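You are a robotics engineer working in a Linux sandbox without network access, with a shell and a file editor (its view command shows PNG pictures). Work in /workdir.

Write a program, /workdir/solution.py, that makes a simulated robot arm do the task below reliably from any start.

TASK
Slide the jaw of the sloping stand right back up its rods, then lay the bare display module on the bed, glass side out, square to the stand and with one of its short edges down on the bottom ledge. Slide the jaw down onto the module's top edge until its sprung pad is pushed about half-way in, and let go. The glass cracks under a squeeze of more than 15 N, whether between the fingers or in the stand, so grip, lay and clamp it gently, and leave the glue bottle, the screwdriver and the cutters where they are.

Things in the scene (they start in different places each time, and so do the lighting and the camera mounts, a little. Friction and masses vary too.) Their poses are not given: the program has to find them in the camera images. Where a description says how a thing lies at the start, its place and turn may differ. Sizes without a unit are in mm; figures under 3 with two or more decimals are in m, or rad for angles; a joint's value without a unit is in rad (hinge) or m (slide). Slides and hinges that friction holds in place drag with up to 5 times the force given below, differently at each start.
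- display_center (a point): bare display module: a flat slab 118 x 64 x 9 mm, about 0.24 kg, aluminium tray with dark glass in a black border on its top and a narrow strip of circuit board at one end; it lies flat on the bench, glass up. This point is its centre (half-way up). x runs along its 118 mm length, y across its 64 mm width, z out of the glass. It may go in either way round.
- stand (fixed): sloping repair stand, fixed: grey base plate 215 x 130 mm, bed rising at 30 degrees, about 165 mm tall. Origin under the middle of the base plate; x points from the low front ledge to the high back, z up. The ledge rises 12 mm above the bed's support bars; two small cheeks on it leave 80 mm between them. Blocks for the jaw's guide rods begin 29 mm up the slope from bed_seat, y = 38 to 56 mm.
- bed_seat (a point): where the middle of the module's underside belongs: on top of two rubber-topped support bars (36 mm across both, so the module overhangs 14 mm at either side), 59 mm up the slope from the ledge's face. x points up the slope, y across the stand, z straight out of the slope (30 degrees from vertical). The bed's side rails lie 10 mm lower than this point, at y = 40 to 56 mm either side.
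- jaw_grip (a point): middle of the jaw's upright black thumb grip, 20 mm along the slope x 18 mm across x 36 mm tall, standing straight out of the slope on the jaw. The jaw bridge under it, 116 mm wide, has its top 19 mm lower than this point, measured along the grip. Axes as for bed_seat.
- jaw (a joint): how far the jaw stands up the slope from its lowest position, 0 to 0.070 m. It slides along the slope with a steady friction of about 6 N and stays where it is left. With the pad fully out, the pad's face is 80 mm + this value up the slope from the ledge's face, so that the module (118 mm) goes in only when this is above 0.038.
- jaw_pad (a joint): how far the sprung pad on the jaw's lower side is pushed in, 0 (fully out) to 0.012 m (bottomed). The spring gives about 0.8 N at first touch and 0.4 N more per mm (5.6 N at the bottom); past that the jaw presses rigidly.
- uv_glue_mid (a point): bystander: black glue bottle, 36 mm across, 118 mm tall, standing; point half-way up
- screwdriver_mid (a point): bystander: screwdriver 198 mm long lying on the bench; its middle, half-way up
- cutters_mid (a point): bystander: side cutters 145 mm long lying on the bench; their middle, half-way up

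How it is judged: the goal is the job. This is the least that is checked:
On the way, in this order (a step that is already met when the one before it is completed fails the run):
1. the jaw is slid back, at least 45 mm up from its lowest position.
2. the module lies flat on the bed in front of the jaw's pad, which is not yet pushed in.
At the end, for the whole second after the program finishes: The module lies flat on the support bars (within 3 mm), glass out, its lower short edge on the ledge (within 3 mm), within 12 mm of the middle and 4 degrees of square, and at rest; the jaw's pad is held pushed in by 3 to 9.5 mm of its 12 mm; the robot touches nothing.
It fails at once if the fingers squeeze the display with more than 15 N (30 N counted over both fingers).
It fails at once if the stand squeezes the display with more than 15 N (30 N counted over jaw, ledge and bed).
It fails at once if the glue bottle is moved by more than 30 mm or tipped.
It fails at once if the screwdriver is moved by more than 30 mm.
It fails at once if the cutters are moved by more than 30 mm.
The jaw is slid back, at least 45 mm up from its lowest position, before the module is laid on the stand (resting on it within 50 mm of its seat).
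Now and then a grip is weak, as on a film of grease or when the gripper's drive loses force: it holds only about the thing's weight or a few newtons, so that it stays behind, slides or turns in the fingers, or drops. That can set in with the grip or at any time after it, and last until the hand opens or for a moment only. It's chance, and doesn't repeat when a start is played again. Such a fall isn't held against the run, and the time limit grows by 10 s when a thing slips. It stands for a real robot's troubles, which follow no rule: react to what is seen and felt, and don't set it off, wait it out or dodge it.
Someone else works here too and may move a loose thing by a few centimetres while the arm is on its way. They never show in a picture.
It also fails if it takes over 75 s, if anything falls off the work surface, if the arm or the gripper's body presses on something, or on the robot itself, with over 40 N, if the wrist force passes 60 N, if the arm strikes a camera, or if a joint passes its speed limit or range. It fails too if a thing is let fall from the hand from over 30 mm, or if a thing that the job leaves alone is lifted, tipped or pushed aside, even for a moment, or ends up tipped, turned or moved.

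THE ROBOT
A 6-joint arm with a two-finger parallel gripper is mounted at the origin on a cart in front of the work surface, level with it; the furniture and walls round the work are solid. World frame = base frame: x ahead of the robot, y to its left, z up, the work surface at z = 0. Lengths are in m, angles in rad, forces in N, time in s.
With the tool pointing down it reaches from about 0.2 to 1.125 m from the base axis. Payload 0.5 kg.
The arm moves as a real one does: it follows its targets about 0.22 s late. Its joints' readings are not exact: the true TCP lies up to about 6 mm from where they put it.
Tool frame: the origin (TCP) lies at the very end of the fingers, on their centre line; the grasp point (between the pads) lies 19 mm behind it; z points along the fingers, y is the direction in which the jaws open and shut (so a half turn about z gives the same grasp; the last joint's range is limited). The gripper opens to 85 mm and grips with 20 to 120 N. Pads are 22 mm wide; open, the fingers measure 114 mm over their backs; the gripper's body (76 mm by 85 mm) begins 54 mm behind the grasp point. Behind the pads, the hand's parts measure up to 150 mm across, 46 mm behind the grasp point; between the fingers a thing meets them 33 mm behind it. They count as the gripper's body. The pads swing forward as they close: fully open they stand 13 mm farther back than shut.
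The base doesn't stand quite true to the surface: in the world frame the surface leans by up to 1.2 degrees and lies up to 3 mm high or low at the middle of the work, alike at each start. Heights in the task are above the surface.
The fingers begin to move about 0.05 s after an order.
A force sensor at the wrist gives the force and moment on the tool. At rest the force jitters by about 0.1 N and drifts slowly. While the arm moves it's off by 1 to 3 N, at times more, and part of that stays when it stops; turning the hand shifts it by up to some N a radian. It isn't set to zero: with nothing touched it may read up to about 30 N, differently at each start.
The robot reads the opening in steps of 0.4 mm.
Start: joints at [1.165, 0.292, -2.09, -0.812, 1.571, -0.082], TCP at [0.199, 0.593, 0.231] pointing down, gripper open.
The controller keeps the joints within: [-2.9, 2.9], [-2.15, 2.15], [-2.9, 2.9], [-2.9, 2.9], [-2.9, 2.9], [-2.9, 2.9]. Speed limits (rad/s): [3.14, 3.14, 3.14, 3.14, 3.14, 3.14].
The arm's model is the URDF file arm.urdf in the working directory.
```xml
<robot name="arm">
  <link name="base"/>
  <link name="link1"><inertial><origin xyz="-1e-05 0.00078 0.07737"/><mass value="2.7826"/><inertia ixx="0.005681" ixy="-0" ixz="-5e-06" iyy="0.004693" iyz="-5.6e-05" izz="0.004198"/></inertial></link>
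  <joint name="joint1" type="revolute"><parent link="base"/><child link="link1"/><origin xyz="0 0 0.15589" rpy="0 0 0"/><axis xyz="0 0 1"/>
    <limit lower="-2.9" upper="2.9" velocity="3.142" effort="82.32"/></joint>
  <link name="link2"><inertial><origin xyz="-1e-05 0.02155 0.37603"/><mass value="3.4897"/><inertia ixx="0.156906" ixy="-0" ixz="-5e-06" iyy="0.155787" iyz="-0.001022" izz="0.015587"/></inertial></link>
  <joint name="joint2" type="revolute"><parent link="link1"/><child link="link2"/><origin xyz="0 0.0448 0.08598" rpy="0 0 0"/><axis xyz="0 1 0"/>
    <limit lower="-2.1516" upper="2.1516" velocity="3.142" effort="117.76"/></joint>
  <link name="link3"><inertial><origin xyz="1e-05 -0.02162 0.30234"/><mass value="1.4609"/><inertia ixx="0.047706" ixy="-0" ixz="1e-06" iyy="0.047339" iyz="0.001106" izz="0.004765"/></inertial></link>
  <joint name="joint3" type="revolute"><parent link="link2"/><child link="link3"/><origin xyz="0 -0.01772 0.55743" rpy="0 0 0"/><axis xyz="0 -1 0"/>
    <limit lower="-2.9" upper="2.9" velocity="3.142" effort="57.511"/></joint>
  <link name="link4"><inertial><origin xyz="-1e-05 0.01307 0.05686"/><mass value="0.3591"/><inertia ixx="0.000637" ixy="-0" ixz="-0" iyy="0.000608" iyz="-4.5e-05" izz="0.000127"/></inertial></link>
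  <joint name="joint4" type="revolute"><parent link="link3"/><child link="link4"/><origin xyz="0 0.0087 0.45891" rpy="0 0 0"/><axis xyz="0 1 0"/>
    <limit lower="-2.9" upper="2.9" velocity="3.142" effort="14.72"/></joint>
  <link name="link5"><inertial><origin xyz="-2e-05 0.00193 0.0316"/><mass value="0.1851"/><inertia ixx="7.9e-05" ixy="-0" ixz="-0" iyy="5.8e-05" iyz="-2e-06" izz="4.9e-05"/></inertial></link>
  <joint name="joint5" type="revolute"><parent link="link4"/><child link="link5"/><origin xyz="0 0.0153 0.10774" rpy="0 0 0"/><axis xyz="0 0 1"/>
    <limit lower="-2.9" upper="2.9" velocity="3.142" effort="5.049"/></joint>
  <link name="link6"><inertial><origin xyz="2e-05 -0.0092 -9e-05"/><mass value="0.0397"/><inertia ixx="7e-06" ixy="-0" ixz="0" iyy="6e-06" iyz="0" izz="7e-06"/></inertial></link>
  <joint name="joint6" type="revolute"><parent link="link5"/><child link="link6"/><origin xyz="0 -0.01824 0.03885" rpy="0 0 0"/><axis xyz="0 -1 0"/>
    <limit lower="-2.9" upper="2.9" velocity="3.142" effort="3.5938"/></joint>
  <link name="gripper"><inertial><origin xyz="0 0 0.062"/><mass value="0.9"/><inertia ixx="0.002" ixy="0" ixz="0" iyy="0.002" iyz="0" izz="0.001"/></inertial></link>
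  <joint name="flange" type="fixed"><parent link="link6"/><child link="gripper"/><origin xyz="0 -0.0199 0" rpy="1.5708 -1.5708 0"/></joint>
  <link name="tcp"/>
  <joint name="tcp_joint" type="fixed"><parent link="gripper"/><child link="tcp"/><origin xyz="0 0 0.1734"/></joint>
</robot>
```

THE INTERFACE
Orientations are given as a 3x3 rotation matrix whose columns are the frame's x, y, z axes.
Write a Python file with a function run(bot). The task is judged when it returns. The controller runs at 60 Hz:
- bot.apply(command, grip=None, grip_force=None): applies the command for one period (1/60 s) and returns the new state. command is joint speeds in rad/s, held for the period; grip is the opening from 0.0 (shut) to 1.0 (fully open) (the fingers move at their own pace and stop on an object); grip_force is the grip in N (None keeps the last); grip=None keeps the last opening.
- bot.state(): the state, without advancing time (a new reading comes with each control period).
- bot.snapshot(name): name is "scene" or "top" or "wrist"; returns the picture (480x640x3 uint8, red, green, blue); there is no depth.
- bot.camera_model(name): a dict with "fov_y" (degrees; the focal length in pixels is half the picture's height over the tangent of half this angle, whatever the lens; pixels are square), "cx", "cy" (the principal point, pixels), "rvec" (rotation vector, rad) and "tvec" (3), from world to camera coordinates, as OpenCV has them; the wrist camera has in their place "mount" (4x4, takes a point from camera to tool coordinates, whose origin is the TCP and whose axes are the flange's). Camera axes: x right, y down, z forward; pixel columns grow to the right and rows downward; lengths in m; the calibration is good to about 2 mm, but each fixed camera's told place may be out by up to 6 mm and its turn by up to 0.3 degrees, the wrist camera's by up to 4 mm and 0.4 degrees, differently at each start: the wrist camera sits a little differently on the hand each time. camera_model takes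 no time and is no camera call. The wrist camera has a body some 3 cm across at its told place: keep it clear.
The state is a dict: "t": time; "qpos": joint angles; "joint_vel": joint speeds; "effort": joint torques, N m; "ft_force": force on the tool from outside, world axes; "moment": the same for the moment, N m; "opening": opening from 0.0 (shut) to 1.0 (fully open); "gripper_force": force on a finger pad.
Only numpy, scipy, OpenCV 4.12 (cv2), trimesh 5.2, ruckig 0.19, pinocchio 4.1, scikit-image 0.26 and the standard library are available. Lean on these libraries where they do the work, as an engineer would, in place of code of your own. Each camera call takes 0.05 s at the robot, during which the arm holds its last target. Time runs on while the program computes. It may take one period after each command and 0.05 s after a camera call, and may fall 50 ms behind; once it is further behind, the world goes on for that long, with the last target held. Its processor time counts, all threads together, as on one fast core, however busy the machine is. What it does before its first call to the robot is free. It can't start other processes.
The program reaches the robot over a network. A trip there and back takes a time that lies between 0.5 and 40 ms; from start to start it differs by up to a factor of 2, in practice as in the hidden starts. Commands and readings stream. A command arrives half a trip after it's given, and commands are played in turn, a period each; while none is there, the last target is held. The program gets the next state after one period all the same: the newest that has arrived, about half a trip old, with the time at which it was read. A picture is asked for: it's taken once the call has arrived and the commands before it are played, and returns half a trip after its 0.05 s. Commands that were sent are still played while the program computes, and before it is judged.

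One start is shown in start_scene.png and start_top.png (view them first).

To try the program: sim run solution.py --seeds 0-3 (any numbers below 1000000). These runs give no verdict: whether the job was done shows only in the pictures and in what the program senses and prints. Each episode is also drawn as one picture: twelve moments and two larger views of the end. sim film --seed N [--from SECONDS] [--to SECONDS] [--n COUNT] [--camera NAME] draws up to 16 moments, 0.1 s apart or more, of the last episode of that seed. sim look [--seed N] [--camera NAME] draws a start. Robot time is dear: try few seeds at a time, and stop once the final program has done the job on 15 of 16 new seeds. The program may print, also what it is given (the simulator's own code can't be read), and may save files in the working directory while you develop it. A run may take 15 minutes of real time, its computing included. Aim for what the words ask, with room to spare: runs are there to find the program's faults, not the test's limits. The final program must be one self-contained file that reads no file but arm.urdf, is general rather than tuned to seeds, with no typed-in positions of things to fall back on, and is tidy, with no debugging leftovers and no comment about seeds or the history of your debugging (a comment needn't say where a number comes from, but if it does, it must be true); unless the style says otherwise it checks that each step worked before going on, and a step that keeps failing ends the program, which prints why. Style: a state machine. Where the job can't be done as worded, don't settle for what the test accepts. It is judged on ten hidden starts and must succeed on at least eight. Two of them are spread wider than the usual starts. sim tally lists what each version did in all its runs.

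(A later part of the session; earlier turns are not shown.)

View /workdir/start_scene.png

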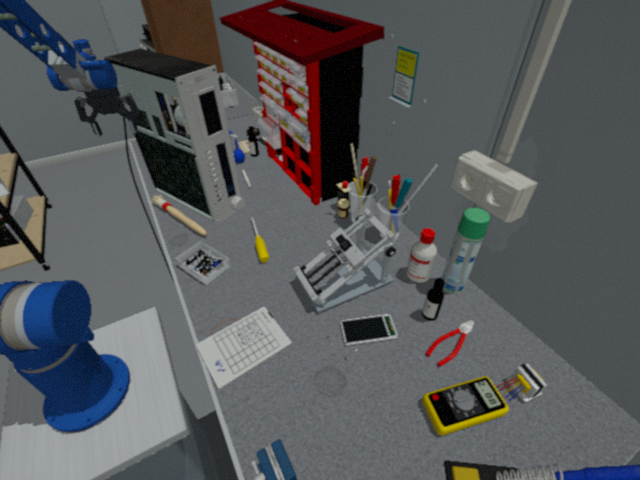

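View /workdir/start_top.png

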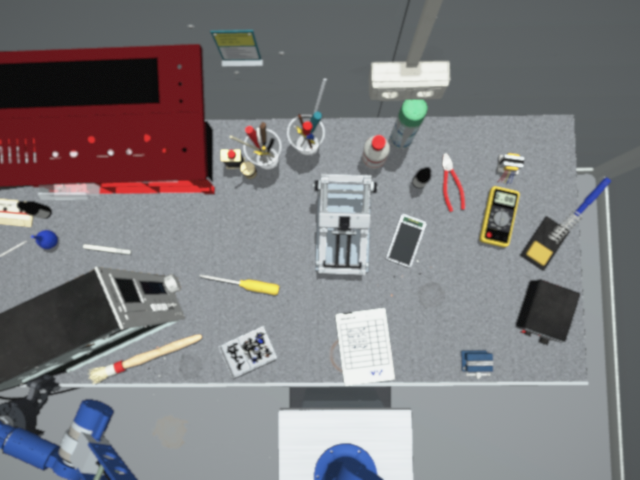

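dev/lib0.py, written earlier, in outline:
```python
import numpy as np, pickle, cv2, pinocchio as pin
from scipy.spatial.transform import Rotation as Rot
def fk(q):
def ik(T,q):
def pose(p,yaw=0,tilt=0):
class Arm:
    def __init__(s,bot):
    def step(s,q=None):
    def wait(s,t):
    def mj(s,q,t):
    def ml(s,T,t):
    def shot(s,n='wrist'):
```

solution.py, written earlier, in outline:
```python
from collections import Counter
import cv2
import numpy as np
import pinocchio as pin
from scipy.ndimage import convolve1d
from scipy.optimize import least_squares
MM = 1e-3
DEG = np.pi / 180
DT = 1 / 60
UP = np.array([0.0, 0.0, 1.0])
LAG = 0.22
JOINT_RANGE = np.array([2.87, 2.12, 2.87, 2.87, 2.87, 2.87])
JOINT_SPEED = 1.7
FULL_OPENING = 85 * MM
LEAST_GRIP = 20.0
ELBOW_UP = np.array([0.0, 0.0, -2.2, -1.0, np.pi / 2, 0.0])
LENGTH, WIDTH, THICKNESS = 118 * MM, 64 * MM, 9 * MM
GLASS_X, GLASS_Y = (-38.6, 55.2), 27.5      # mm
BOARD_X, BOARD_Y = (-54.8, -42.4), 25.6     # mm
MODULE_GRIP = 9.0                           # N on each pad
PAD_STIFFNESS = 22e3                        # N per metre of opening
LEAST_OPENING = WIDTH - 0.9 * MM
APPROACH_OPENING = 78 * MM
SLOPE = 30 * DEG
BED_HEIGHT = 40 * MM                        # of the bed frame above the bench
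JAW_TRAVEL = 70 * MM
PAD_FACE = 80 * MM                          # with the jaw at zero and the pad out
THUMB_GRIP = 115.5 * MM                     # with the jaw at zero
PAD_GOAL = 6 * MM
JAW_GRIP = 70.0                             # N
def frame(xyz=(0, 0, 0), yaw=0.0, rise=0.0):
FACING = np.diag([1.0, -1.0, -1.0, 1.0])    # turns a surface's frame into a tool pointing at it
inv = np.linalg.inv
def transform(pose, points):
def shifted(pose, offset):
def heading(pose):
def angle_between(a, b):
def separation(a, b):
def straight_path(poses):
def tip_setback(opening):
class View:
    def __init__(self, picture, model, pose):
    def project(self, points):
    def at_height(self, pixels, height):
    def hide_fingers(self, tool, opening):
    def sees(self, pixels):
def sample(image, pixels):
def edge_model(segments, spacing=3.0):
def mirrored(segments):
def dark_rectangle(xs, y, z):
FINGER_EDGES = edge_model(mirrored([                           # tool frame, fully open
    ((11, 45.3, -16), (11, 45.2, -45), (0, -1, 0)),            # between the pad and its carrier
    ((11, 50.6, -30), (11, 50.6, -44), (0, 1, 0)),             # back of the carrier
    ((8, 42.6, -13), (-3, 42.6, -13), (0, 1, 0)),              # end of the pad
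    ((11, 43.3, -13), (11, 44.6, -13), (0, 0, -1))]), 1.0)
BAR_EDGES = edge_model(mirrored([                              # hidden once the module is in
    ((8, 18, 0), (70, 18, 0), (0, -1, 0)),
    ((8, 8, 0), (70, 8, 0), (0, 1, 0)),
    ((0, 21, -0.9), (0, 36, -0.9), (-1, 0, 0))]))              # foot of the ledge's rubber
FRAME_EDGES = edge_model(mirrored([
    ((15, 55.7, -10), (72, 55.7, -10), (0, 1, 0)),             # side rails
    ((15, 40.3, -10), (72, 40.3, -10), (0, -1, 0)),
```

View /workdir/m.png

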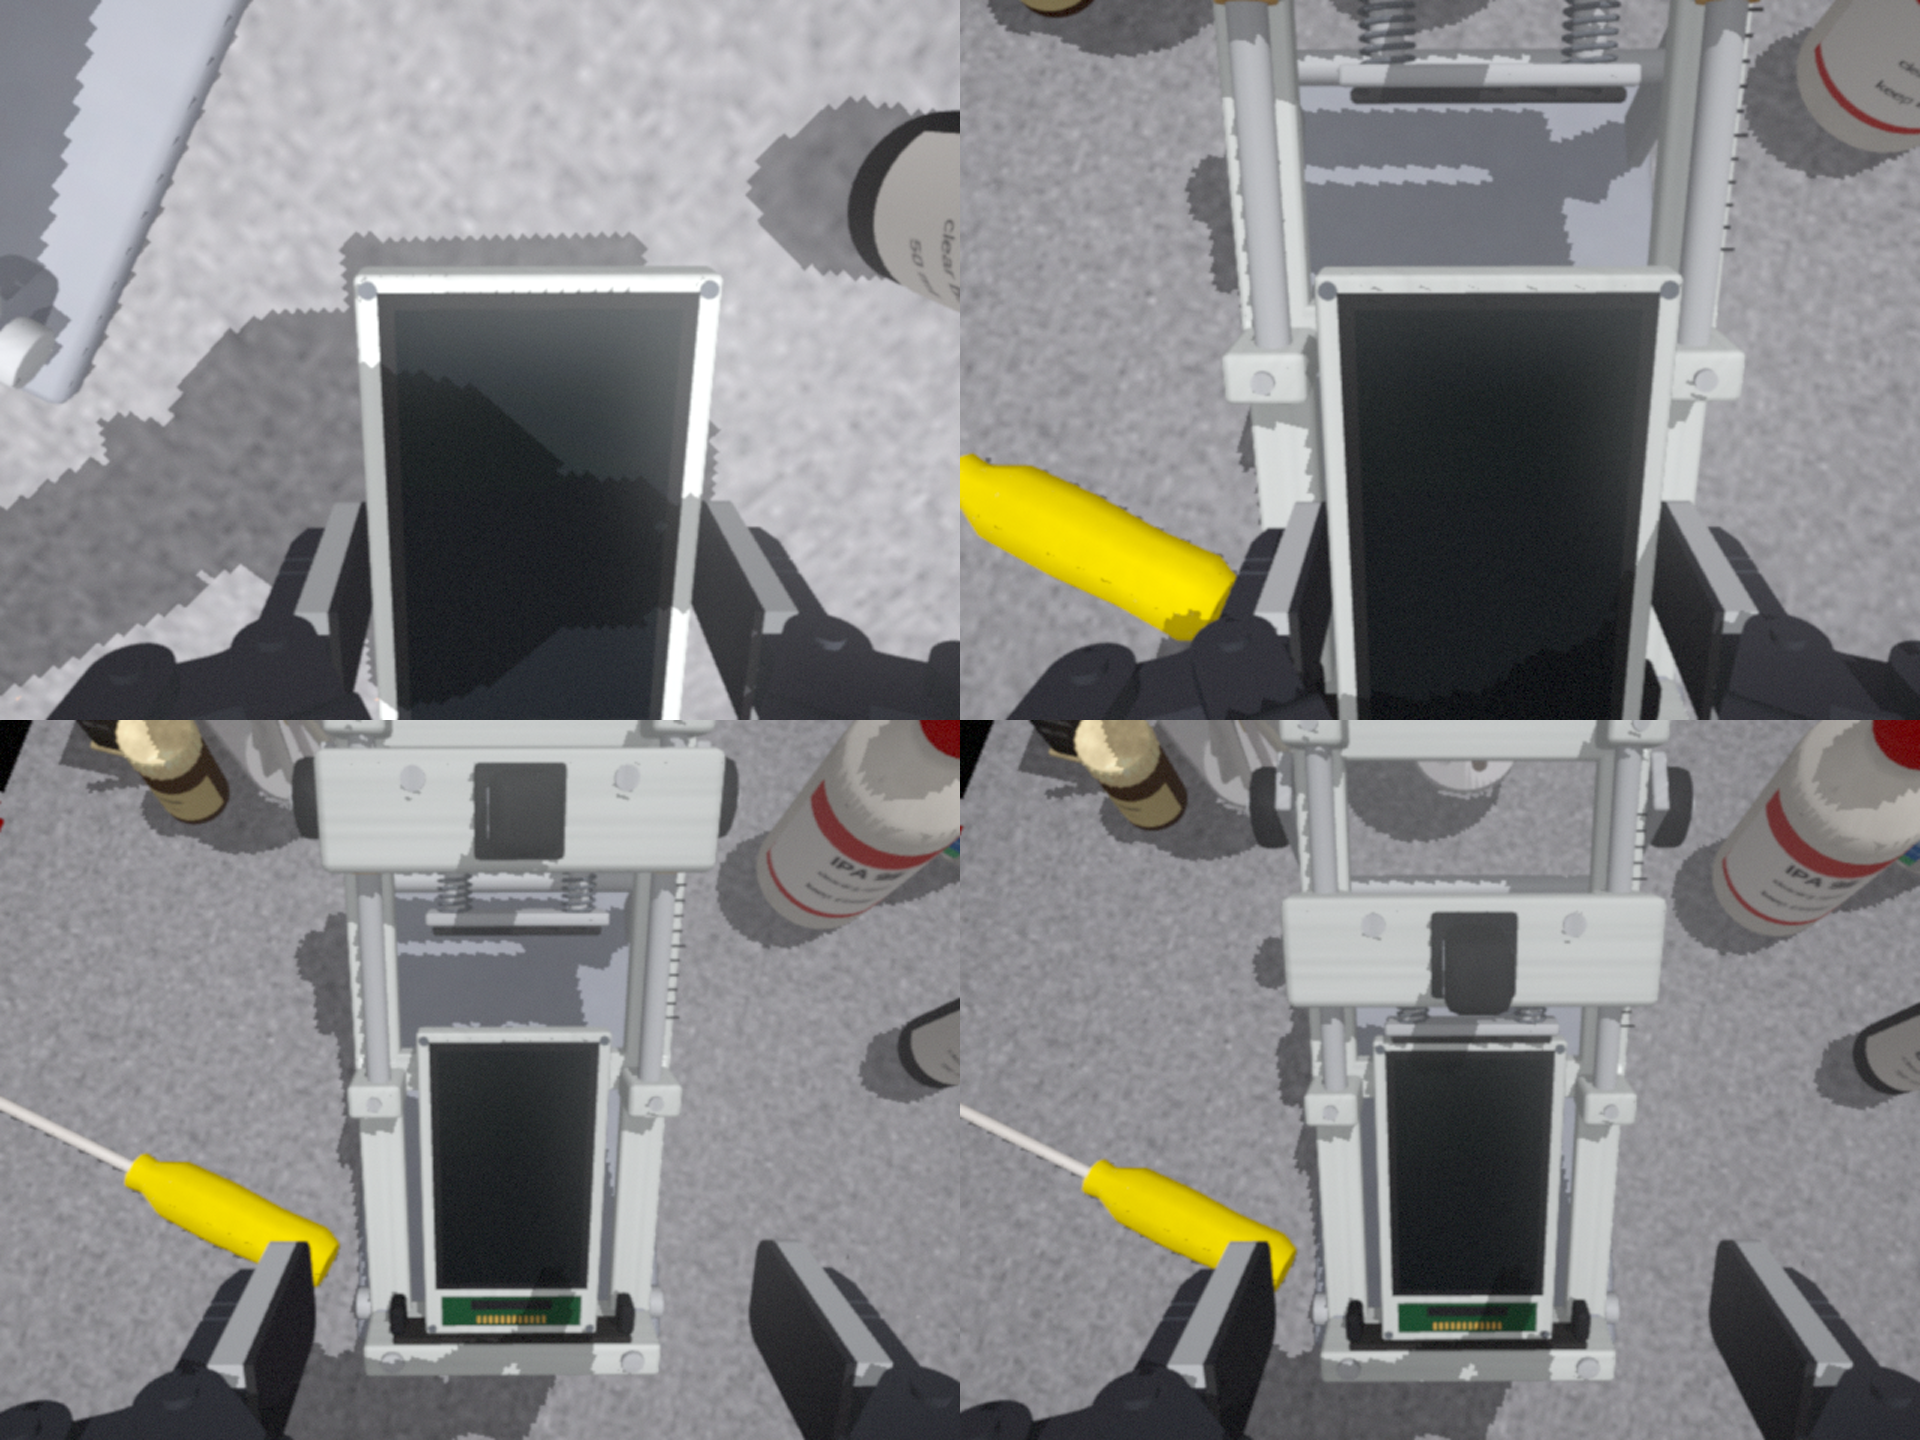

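```bash
cd /workdir; for s in $(seq 100 199); do sim look --seed $s --camera top; done >/dev/null; cat > dev/toptest2.py <<'E'
import sys,time,pickle;sys.path.insert(0,'.')
from solution import *
np.set_printoptions(precision=3,suppress=True)
m=pickle.load(open('data/p0.pkl','rb'))['top'][0]
C=inv(pin.SE3(pin.exp3(m['rvec']),m['tvec']).homogeneous);out=[];rows=[];keep=[]
for i in [i for i in range(1,132) if i!=7]:
    im=cv2.imread(f'pics/look_{i}.png');v=View(im[...,::-1],m,C)
    bed,s=match_patches(v,STAND_PATCHES,frame(v.at_height(v.centre,BED_HEIGHT),rise=SLOPE),np.arange(-60,61,4)*DEG)
    mod,s2=match_patches(v,MODULE_PATCHES,frame(v.at_height(v.centre,.0045)),np.arange(0,360,8)*DEG)
    o=Obstacles(v,bed,mod);keep.append((i,bed,mod))
    c=o.clearance(bed,transform(mod@FACING,HAND_OUTLINE))
    rows.append((i,*bed[:2,3],heading(bed)/DEG,s,*mod[:2,3],s2,(inv(bed)@mod)[1,3],c))
    for p in v.project(transform(mod@FACING,HAND_OUTLINE)).astype(int):cv2.circle(im,tuple(p),1,(0,0,255))
    u,w=v.project(mod[:3,3]).astype(int);out.append(cv2.resize(im[w-70:w+70,u-70:u+70],None,fx=3,fy=3,interpolation=cv2.INTER_CUBIC))
pickle.dump(keep,open('data/keep.pkl','wb'))
r=np.array(rows);print(r.min(0),r.max(0),sep='\n');k=np.argsort(r[:,-1])[:12];print(r[k])
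cv2.imwrite('m.png',np.vstack([np.hstack([out[j] for j in k[i:i+4]]) for i in range(0,12,4)]))
E
python dev/toptest2.py
cat > dev/sag.py <<'E'
import sys;sys.path.insert(0,'dev')
from lib0 import *
l,s=pickle.load(open(sys.argv[1],'rb'))
qt=np.array([x['qt'] for x in l]);q=np.array([x['qpos'] for x in l]);d=np.diff(qt,axis=0)
for i in range(2,len(d)-1):
    if np.abs(d[i-2:i]).max()==0 and np.abs(d[i]).max()>0:print(round(l[i]['t'],2),((q[i]-qt[i])*1e3).round(1),(l[i]['joint_vel']*1e3).round(0))
E
python dev/sag.py data/run_58351.pkl
```

View /workdir/m.png

```text
[  1.      0.372  -0.056 -16.      0.705   0.319  -0.332   0.825  -0.399
   0.   ]
[131.      0.533   0.215  16.      0.916   0.579  -0.06    0.963  -0.135
   0.128]
[[ 22.      0.385   0.126 -16.      0.746   0.557  -0.159   0.906  -0.226
    0.   ]
 [  5.      0.454   0.048  -4.      0.849   0.326  -0.239   0.825  -0.296
    0.004]
 [102.      0.445   0.101  12.      0.76    0.469  -0.3     0.9    -0.398
    0.004]
 [ 42.      0.487   0.048   0.      0.838   0.522  -0.171   0.827  -0.219
    0.006]
 [ 95.      0.47   -0.016   8.      0.751   0.527  -0.274   0.9    -0.263
    0.008]
 [ 93.      0.466   0.048   0.      0.815   0.521  -0.125   0.908  -0.174
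    0.011]
 [ 94.      0.41   -0.01    4.      0.705   0.423  -0.317   0.919  -0.307
    0.014]
 [ 28.      0.526   0.063  -8.      0.824   0.507  -0.236   0.919  -0.299
    0.02 ]
 [ 35.      0.433   0.009   8.      0.84    0.338  -0.249   0.963  -0.242
    0.02 ]
 [ 46.      0.492   0.064   4.      0.825   0.54   -0.127   0.922  -0.194
    0.02 ]
 [126.      0.423   0.073  12.      0.767   0.577  -0.225   0.946  -0.323
    0.021]
 [120.      0.509   0.043   4.      0.799   0.5    -0.257   0.931  -0.298
    0.022]]
3.17 [ 0.5 -1.7  1.  -0.1 -0.1  0.1] [-4.  8.  2. -3.  0. -1.]
4.65 [ 0.2 -1.1  1.1  0.6 -0.   0.1] [ -1.   2.  -7. -10.   1.   1.]
5.4 [ -6.7 -17.8 -12.5  10.4   2.4  -4.9] [ 49. 181. 110. -68. -16.  35.]
6.6 [-0.   0.1 -0.2  0.9 -0.  -0.2] [ 0.  1.  1. -2. -2.  1.]
6.97 [ 0.4 -0.1 -0.7 -0.9  1.7 -0.1] [-1.  0. -1.  0.  0. -0.]
10.43 [ -1.1  14.4 -12.1  -1.8  -1.8  -1.6] [ 1. -1.  4.  7. -1.  0.]
10.87 [ 0.1  0.2  1.6 -0.4 -0.2  0.3] [ 0. -4.  6. -3. -0. -0.]
12.75 [ 0.4 -3.   1.7  2.6  0.1  0.3] [ -1.   1. -11. -18.   4.  -3.]
14.38 [ 0.2  2.6 -1.5 -0.8  0.3  0.5] [-1.  5.  7.  5. -4. -5.]
15.88 [-0.4 -2.   1.5  2.1 -0.1 -0.1] [ -0.   7.  -7. -22.   0.   2.]
16.46 [-4.2 -9.  -2.1 10.3  1.3 -1.3] [ -1.  87.   1. -67. -10.   9.]
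17.71 [ 0.3  0.6 -0.3  1.4 -0.3  0.2] [-0. -0. -1. -1.  2. -0.]
19.07 [ 0.   0.1  0.2 -0.6 -0.3  0.1] [-0.  0. -2. -2.  1. -1.]
19.69 [ 0.   2.4  0.4 -2.7 -0.3  0. ] [-1. -0.  1.  0.  1.  0.]
20.27 [ 0.   4.5  1.1 -2.9 -0.3  0. ] [ 0.  0. -0.  1.  1. -1.]
20.86 [-0.   6.3  1.9 -2.7 -0.4  0. ] [-0. -0.  0.  2. -1.  0.]
21.66 [-0.   0.5  1.8  1.2 -0.3 -0. ] [-0. -4.  1.  3.  0. -1.]
22.46 [-0.5  1.1  0.3 -1.6  0.1 -0.5] [-0. -9. -2. 12. -0. -1.]
24.8 [-0.6  0.1  0.3  0.6  0.2  0.1] [ 3.  8. -1. -5. -4.  3.]
26.28 [ 0.7 -1.  -0.1  0.   0.2 -0.1] [-0. -0.  1. -1. -0. -1.]
27.53 [-0.   1.  -0.3 -2.8  0.2 -0.4] [-0. -1.  0.  0. -0.  0.]
28.73 [ 0.   0.8 -1.5  0.5 -0.1 -0.1] [-1.  4. -9.  2. -0.  0.]
30.47 [ 0.   2.7 -3.4 -2.   1.   0.1] [-1. -9. -1. 22. -0.  0.]
31.4 [ -9.4 -27.5 -12.4  -1.8   1.7  -5.4] [ 52. 168. 138.  19. -21.  39.]
32.6 [ 0.2 -1.6  3.5 -0.9 -0.9 -0.1] [ 0.  0.  1. -1.  2. -0.]
32.97 [ 1.3 -0.2 -1.  -1.1  3.2  0.4] [-0.  0.  1. -0.  1. -0.]
35.98 [ 8.7 -3.2 18.5 -5.2  0.7  4.9] [-2.  2. -3. -7.  1. -0.]
36.42 [-0.1  0.4 -0.1 -0.2 -0.8 -0.1] [ 3.  5. -4.  6.  1. -1.]
```

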